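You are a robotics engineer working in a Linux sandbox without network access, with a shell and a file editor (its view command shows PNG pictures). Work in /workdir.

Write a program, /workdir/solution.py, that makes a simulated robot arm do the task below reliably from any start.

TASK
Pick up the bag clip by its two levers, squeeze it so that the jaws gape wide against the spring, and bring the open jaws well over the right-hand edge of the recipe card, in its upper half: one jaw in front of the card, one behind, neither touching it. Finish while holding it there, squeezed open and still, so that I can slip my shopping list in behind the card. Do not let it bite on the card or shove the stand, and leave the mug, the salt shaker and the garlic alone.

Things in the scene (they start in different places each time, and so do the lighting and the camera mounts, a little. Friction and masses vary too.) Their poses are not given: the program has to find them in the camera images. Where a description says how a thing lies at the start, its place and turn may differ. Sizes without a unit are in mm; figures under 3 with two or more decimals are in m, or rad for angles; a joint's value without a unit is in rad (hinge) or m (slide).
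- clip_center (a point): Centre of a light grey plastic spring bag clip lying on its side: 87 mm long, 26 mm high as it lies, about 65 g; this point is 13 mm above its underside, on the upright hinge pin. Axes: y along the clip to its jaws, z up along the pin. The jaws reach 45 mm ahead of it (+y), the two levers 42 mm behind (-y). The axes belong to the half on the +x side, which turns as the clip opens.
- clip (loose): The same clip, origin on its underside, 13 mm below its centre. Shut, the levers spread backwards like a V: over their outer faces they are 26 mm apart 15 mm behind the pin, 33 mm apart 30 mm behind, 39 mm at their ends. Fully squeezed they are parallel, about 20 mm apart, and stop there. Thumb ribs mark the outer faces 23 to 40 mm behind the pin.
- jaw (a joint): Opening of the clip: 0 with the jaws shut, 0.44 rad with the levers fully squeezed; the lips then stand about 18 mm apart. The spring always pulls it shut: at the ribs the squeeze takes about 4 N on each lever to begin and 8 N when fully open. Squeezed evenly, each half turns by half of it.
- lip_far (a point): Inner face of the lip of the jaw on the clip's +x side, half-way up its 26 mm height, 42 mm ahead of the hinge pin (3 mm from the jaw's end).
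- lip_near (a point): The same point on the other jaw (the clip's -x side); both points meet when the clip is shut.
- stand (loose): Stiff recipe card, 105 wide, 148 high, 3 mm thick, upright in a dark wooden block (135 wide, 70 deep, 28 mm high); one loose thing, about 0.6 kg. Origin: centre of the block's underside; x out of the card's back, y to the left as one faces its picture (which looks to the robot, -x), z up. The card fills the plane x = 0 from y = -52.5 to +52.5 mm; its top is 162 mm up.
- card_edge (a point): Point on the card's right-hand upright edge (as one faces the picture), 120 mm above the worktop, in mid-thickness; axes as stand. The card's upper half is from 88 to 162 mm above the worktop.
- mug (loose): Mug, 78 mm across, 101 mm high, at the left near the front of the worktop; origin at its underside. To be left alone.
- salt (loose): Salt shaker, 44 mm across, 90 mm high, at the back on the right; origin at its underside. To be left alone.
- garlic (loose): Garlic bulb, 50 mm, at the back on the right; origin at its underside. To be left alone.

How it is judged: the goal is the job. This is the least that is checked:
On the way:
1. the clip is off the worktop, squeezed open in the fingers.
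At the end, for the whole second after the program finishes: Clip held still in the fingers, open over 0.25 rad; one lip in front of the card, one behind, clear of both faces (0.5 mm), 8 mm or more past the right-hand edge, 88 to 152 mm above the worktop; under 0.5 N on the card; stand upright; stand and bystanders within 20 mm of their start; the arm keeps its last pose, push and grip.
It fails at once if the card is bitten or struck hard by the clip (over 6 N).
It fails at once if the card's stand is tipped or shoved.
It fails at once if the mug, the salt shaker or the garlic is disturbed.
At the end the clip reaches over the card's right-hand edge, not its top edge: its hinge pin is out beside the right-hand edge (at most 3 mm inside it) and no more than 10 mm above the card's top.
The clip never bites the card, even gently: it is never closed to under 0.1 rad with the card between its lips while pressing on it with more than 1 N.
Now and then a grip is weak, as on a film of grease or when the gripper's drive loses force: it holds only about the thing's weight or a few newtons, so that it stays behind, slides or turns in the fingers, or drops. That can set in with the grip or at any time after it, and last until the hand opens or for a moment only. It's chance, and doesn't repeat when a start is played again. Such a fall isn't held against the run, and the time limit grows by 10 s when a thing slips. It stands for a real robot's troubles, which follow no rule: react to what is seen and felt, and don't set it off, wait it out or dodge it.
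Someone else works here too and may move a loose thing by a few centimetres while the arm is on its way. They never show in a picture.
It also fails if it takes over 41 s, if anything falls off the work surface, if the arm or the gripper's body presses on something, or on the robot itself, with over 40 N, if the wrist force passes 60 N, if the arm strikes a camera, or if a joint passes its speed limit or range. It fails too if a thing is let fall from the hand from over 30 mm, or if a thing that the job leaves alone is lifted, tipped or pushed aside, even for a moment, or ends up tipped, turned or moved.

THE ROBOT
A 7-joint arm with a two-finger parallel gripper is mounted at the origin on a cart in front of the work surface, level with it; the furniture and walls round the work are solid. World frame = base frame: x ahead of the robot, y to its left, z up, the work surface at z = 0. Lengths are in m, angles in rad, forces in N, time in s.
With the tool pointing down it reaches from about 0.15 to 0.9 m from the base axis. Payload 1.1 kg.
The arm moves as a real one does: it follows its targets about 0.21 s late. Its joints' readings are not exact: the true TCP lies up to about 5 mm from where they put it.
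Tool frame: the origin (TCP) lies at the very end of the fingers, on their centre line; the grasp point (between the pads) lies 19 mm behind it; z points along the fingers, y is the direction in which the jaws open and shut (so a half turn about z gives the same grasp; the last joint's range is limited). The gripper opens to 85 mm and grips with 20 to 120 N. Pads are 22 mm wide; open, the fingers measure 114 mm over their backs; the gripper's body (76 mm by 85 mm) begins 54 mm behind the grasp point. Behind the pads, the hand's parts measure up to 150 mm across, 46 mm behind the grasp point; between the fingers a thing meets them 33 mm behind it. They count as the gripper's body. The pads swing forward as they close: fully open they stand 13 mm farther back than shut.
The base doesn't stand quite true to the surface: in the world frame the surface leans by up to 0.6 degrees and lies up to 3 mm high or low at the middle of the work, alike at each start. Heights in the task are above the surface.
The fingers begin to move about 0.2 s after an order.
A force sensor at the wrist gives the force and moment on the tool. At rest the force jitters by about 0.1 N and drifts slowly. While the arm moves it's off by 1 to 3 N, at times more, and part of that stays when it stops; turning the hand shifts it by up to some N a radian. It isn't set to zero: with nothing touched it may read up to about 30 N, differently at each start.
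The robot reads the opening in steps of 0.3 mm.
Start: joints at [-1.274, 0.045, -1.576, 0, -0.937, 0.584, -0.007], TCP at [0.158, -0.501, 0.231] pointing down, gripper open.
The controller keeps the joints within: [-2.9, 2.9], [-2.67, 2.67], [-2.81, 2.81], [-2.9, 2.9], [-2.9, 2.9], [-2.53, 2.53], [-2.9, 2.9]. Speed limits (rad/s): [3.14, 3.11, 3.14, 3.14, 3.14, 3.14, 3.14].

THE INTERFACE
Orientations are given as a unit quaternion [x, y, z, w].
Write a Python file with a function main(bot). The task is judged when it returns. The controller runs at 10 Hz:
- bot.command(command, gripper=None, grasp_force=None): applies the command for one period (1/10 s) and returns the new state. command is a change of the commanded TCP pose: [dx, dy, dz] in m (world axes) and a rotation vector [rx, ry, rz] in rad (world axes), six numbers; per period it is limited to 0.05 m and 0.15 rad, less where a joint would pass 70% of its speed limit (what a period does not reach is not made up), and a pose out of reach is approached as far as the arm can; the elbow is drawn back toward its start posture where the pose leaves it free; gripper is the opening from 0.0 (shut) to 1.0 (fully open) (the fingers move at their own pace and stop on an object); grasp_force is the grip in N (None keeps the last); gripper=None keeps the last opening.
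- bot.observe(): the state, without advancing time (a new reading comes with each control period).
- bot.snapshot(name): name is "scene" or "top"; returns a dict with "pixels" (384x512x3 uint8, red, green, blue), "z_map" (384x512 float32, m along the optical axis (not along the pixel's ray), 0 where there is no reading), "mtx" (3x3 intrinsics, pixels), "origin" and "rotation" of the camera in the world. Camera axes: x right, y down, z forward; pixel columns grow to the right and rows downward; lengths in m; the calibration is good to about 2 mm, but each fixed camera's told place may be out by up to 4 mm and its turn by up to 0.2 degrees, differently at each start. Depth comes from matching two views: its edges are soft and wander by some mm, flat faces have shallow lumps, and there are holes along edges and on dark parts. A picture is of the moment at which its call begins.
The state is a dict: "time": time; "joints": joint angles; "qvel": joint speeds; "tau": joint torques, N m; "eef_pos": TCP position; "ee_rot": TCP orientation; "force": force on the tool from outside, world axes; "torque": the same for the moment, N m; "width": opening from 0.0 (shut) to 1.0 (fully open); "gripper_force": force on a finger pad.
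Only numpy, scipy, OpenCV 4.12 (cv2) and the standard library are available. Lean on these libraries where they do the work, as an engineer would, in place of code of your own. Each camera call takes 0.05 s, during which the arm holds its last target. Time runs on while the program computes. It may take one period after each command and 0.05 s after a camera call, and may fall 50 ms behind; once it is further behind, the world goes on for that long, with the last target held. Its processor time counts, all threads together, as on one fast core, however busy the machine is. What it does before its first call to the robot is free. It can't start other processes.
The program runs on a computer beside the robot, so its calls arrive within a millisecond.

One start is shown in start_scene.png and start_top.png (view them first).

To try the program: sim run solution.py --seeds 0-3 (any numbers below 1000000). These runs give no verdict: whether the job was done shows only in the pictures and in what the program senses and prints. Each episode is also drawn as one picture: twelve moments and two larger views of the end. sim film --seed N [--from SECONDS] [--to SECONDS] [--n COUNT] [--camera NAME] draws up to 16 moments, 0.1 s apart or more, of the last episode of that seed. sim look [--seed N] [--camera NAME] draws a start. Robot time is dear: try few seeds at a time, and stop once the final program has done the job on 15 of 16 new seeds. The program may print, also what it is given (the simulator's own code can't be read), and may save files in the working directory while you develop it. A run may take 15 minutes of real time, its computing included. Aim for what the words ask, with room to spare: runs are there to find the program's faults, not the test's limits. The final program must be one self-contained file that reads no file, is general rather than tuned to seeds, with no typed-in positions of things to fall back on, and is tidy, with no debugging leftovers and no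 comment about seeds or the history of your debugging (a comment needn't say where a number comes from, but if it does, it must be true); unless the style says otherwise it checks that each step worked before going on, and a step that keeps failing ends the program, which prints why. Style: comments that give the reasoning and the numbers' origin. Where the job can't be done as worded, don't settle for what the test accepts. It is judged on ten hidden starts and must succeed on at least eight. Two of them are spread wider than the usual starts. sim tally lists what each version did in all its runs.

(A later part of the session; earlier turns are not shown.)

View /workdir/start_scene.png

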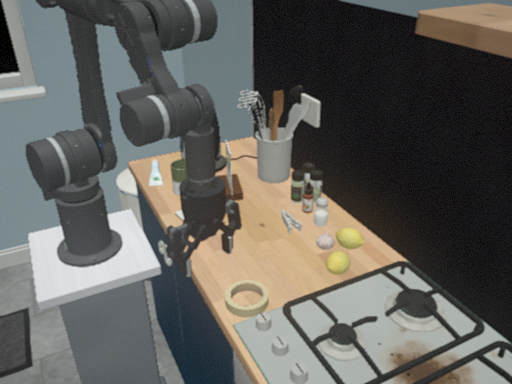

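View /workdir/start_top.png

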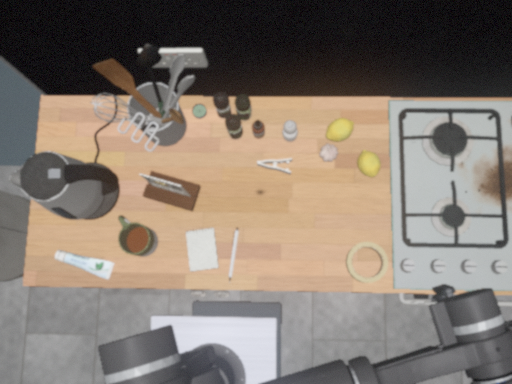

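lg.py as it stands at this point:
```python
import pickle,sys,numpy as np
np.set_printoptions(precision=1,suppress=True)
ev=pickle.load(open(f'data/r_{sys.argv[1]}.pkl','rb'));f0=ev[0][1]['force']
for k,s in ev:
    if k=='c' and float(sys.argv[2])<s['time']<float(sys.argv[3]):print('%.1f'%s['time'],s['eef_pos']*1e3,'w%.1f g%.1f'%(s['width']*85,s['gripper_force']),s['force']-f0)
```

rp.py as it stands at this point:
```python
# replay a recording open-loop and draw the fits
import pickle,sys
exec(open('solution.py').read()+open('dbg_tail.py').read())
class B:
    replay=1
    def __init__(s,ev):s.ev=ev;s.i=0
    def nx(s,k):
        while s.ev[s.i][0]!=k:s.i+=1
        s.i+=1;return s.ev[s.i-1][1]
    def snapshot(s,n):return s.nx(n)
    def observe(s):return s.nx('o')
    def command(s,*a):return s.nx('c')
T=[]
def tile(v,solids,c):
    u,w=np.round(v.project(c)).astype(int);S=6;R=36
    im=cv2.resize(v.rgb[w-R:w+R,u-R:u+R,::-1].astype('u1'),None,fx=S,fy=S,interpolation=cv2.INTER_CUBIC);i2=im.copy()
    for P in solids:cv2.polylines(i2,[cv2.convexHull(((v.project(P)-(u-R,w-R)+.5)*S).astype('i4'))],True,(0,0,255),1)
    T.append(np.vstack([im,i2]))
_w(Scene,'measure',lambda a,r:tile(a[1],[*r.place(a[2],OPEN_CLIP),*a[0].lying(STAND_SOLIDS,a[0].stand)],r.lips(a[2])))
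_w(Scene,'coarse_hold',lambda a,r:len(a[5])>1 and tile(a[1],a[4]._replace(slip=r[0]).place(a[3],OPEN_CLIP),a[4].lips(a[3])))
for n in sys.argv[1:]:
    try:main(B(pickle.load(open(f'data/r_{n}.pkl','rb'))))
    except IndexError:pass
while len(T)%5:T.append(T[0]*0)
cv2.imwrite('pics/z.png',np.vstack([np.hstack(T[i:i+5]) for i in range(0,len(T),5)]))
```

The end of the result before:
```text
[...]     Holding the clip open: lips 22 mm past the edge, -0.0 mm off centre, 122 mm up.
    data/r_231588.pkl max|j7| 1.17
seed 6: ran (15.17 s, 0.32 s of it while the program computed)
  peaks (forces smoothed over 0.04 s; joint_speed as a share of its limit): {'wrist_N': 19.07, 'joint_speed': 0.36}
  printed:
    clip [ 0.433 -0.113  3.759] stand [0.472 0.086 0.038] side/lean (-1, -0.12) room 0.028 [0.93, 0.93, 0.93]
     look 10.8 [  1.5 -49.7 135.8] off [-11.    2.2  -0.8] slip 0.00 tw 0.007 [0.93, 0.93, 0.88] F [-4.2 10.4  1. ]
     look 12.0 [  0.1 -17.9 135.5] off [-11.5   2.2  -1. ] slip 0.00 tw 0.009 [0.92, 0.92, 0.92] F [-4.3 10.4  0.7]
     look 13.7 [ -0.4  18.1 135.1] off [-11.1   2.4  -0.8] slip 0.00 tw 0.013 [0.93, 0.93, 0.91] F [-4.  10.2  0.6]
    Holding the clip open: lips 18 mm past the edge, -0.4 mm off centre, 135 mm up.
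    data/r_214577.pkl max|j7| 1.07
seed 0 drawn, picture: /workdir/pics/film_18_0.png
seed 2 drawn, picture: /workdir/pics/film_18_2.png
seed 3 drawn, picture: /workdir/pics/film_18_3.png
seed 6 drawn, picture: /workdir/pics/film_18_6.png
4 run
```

```bash
cd /workdir; python3 rp.py 229505 216065 >/dev/null; cp pics/z.png pics/z1.png;  python3 rp.py 231588 214577 >/dev/null; python3 lg.py 216065 12.9 15
```

View /workdir/pics/z1.png

View /workdir/pics/z.png

```text
12.9 [ 496.1 -323.8   11.5] w64.0 g0.0 [-0.3 -0.1  0.1]
13.1 [ 496.2 -323.8   11.4] w64.0 g0.0 [-0.4  0.2  0.2]
13.2 [ 496.2 -323.8   11.3] w64.0 g0.0 [-0.4  0.2 -0.1]
13.3 [ 496.2 -323.8   11.3] w50.8 g0.4 [-0.9  0.6  0.8]
13.4 [ 496.2 -323.8   11.3] w41.1 g0.1 [-0.7  0.1  0.5]
13.5 [ 496.4 -323.7   11.4] w36.1 g4.0 [-0.1  0.6  5.7]
13.6 [ 496.7 -323.6   11.4] w31.1 g5.4 [0.7 0.7 8.9]
13.7 [ 496.7 -323.6   11.5] w26.1 g7.6 [-0.5  1.5 12.9]
13.8 [ 496.6 -323.7   11.6] w21.1 g8.8 [-0.1  1.5 12.5]
13.9 [ 496.6 -323.8   12. ] w18.2 g37.6 [ 0.3  1.5 11.8]
14.0 [ 496.6 -323.8   12. ] w18.2 g37.6 [ 0.5  1.2 11.8]
14.1 [ 496.6 -323.8   12. ] w18.2 g37.6 [ 0.8  1.3 11.9]
14.2 [ 496.6 -323.8   12. ] w18.2 g37.7 [ 1.1  1.1 11.4]
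14.3 [ 495.6 -323.7   12.2] w18.2 g37.9 [ 0.2  0.7 -1.2]
14.4 [ 493.2 -323.2   15.5] w18.2 g37.9 [-0.3 -0.3 -2.1]
14.5 [ 493.2 -322.8   25.8] w18.2 g37.9 [-0.5 -0.1 -1.4]
14.6 [ 495.1 -323.3   41.4] w18.2 g37.9 [-0.8  0.6 -0.3]
14.7 [ 496.3 -323.6   58.9] w18.2 g37.9 [0.1 0.4 0.2]
14.8 [ 496.8 -323.6   76.4] w18.2 g37.9 [-1.   0.1 -0.4]
14.9 [ 497.1 -323.6   92.5] w18.2 g37.9 [-0.3  0.1 -0.2]
```

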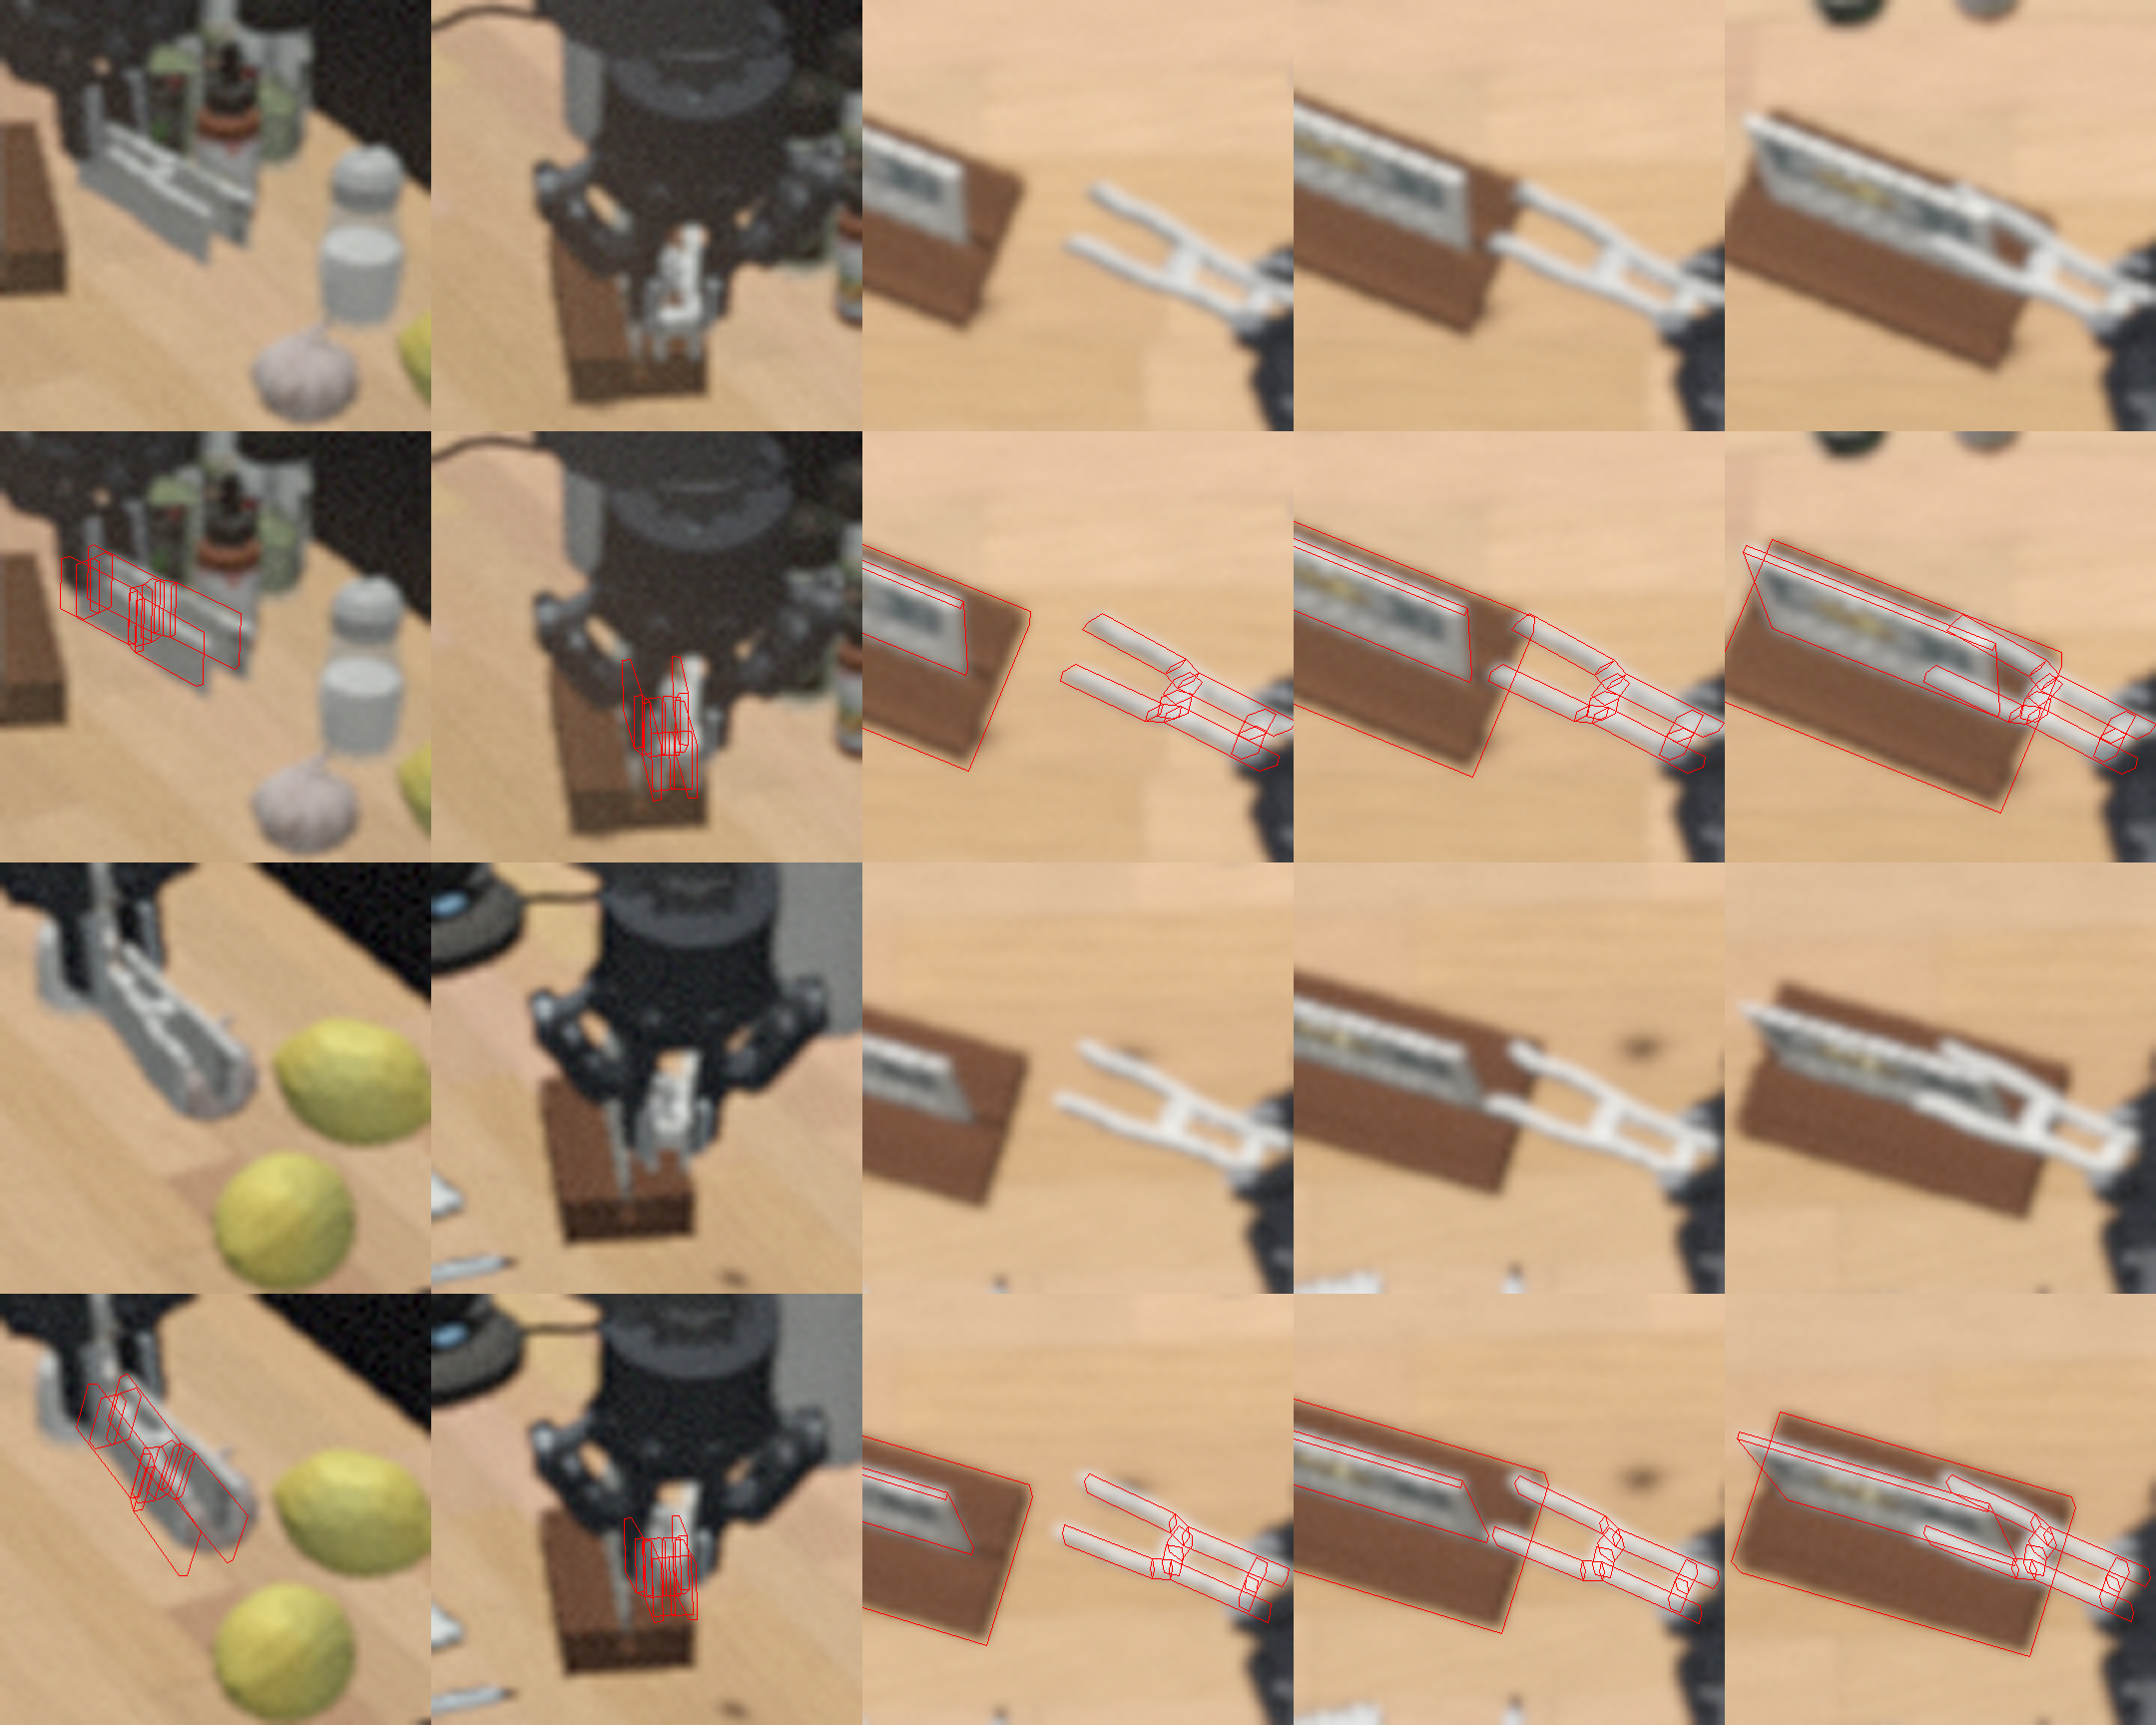

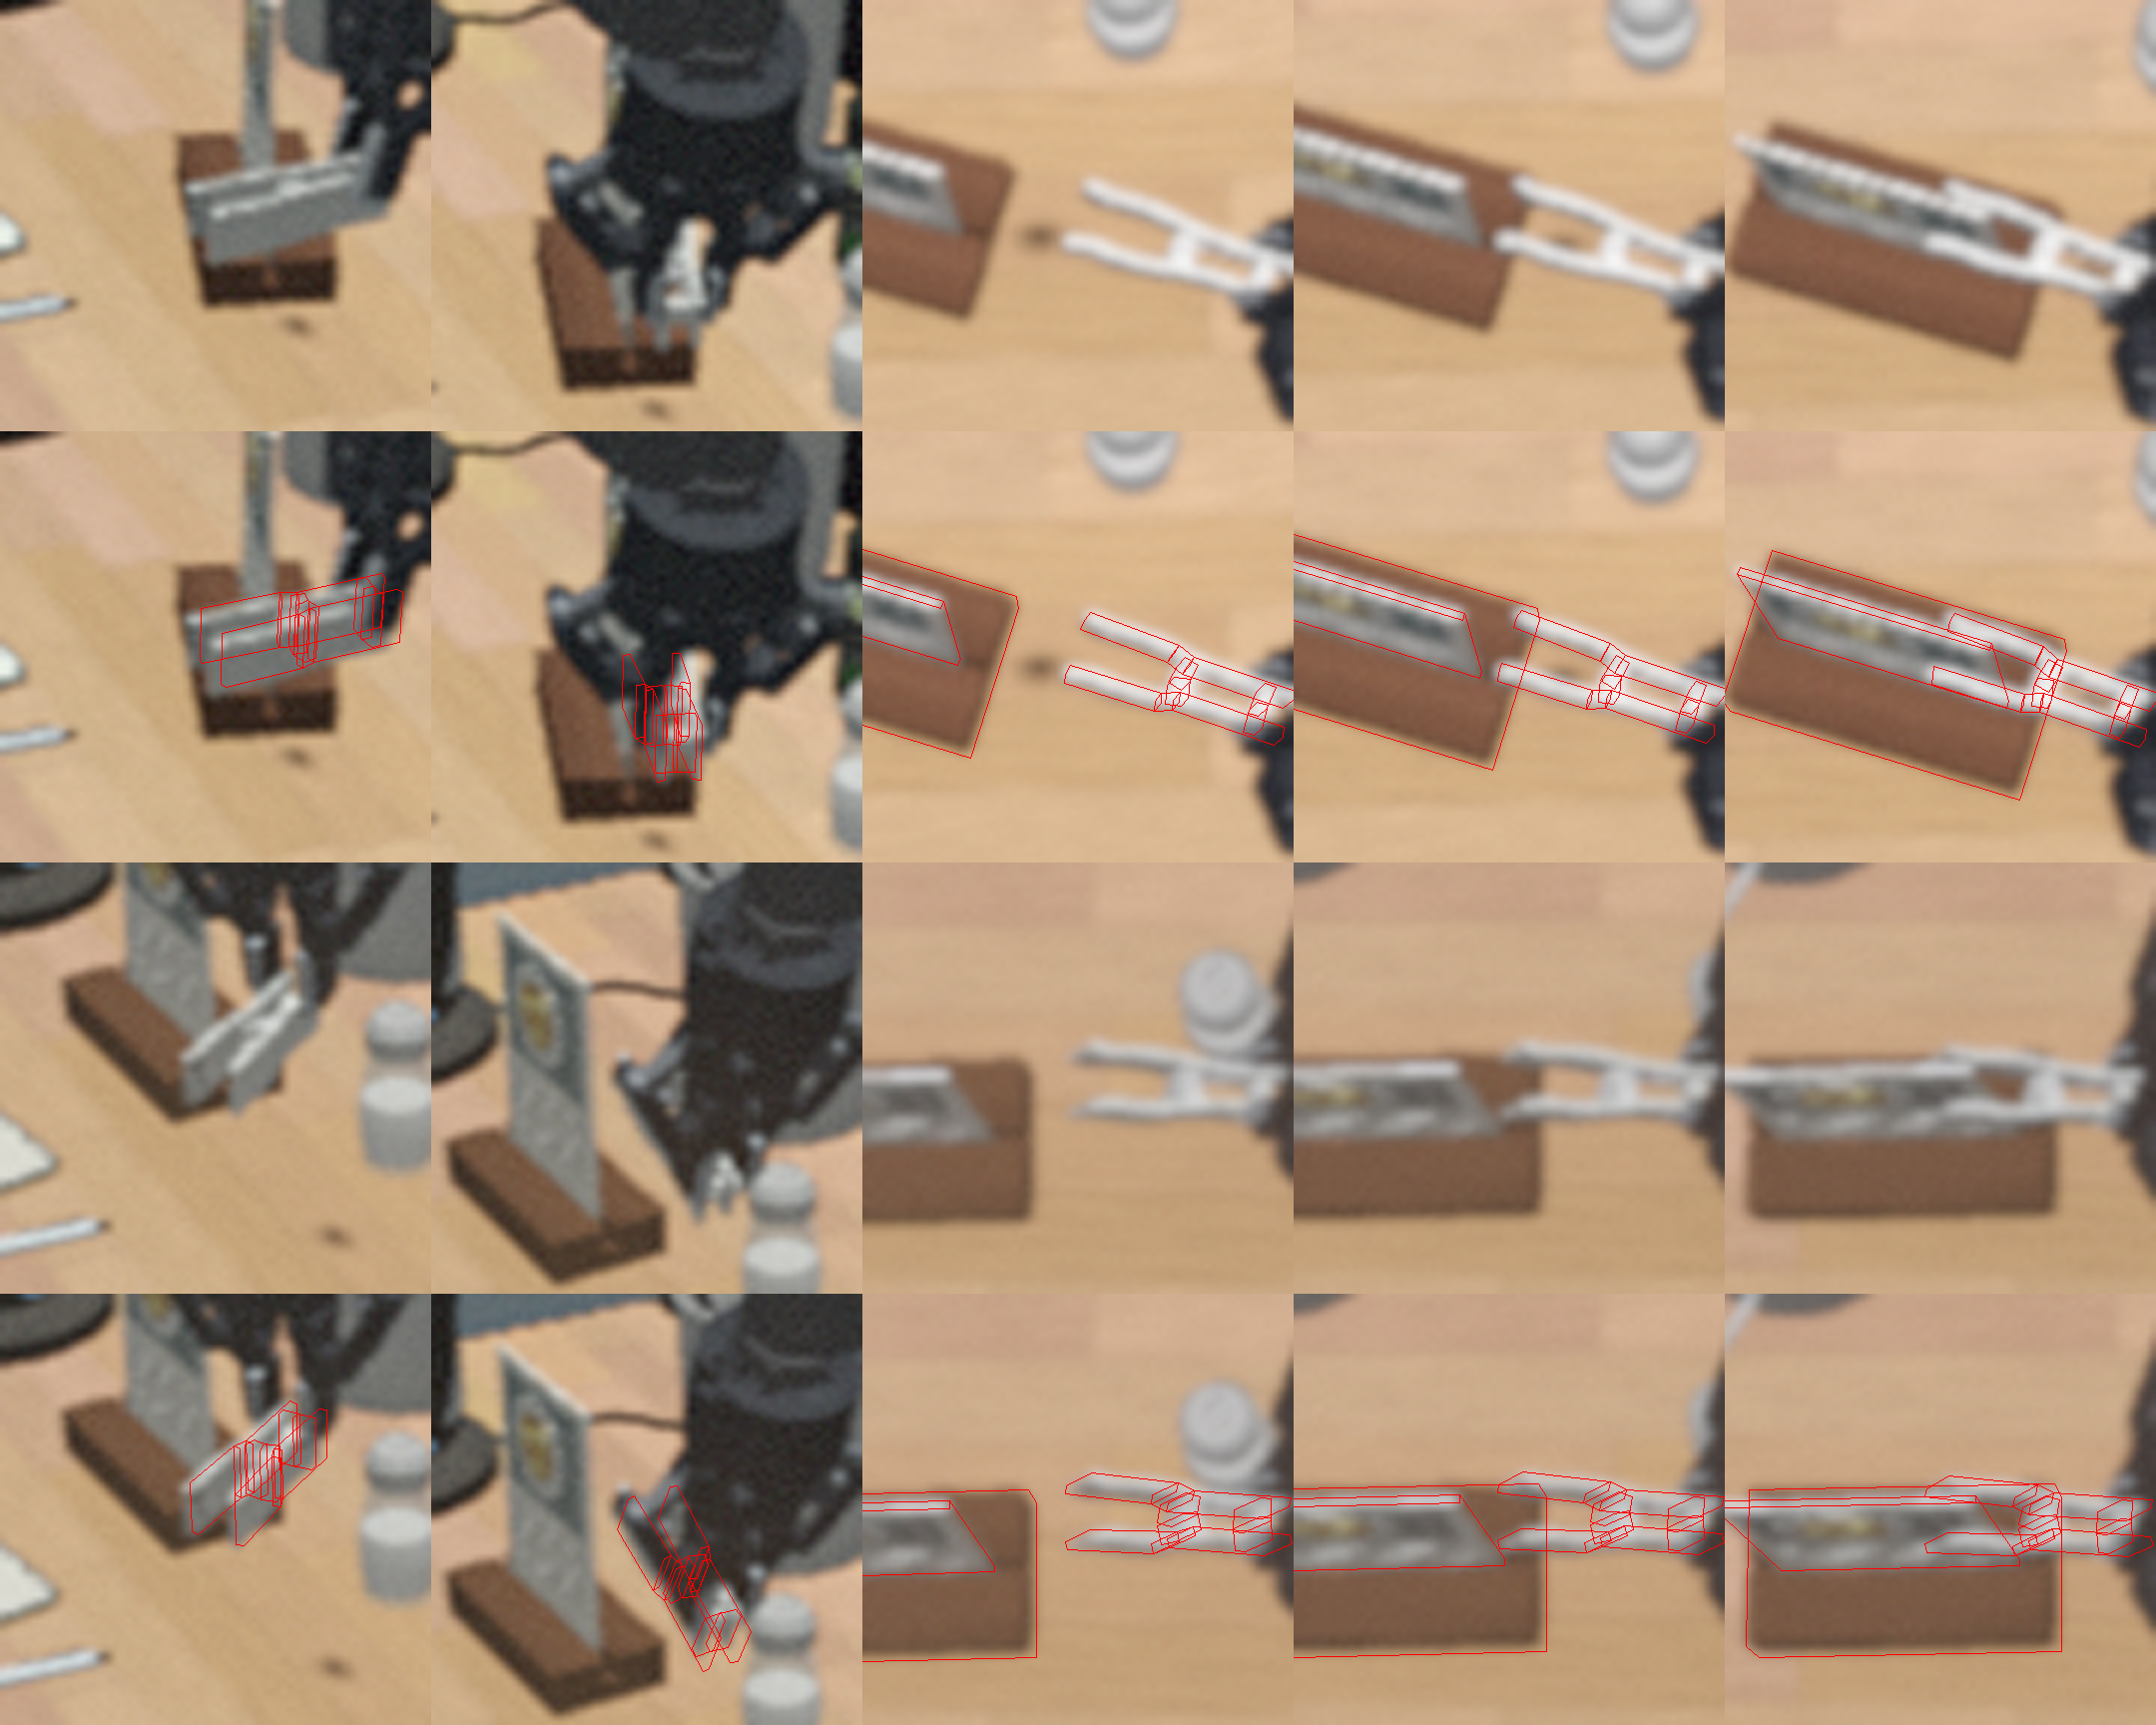

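```bash
cd /workdir; cat > v.py <<'E'
import sys
src=open('rp.py').read().split("_w(Scene,'measure'")[0];exec(src)
def f(a,r):
    v=a[1];h=v.cloud()[...,2];c=r.lips(a[2]);u,w=np.round(v.project(c)).astype(int)
    im=cv2.applyColorMap(np.clip(np.nan_to_num(h)/.2*255,0,255).astype('u1'),cv2.COLORMAP_TURBO);im[np.isnan(h)]=0
    T.append(cv2.resize(np.hstack([im[w-20:w+25,u-20:u+40],v.rgb[w-20:w+25,u-20:u+40,::-1].astype('u1')]),None,fx=5,fy=5,interpolation=0))
    o=[]
    for x in(-20,0,15,30,40):
        so=r.place(a[2],(cuboid(.006,.013,.013,.013)+(x/1e3,0,0))[None]);m=v.silhouette(so,0);z=h[m]-so[...,2].mean();o.append('%d/%d %.0f %.0f'%(np.isfinite(z).sum(),len(z),np.nanmedian(z)*1e3,np.nanpercentile(z,85)*1e3))
    print('H',' | '.join(o))
_w(Scene,'measure',f)
for n in '229505 216065 231588 214577'.split():
    try:main(B(pickle.load(open(f'data/r_{n}.pkl','rb'))))
    except IndexError:pass
cv2.imwrite('pics/z.png',np.vstack([np.hstack(T[i:i+3]) for i in range(0,len(T),3)]))
E
python3 v.py 2>&1| grep '^H '
```

View /workdir/pics/z.png

```text
H 53/73 -46 -36 | 51/71 -31 -24 | 46/73 -92 -47 | 53/68 -91 -55 | 45/71 -119 -89
H 39/71 -44 -23 | 64/73 -39 -25 | 47/78 -86 -48 | 50/67 -97 -53 | 62/70 -91 -58
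H 54/71 -47 -38 | 70/72 -37 -24 | 55/68 -55 -40 | 61/70 -20 -3 | 69/78 -15 -3
H 15/71 -22 -10 | 56/74 -39 -31 | 46/73 -103 -69 | 57/71 -105 -60 | 57/71 -119 -81
H 19/73 -68 -52 | 13/71 -43 -38 | 29/65 -115 -86 | 22/63 -101 -85 | 39/63 -94 -79
H 19/73 -101 -73 | 51/63 -37 -24 | 51/73 -57 -43 | 48/63 -22 -6 | 54/71 -24 -9
H 32/74 -50 -36 | 53/74 -37 -28 | 23/74 -109 -66 | 31/74 -114 -96 | 43/74 -113 -97
H 24/67 -39 -27 | 49/74 -43 -33 | 45/74 -93 -51 | 54/74 -92 -49 | 54/73 -86 -53
H 36/70 -47 -23 | 42/73 -37 -25 | 48/69 -57 -42 | 68/69 -27 -9 | 62/65 -15 3
H 54/63 -40 -30 | 56/63 -20 -12 | 25/69 -44 -34 | 10/63 -81 -49 | 33/58 -118 -58
H 27/58 -38 -30 | 59/66 -22 -18 | 48/72 -51 -44 | 53/63 -83 -57 | 41/58 -91 -62
H 22/61 -31 -26 | 66/72 -24 -17 | 28/57 -45 -36 | 45/58 -25 -11 | 55/66 -21 -9
```

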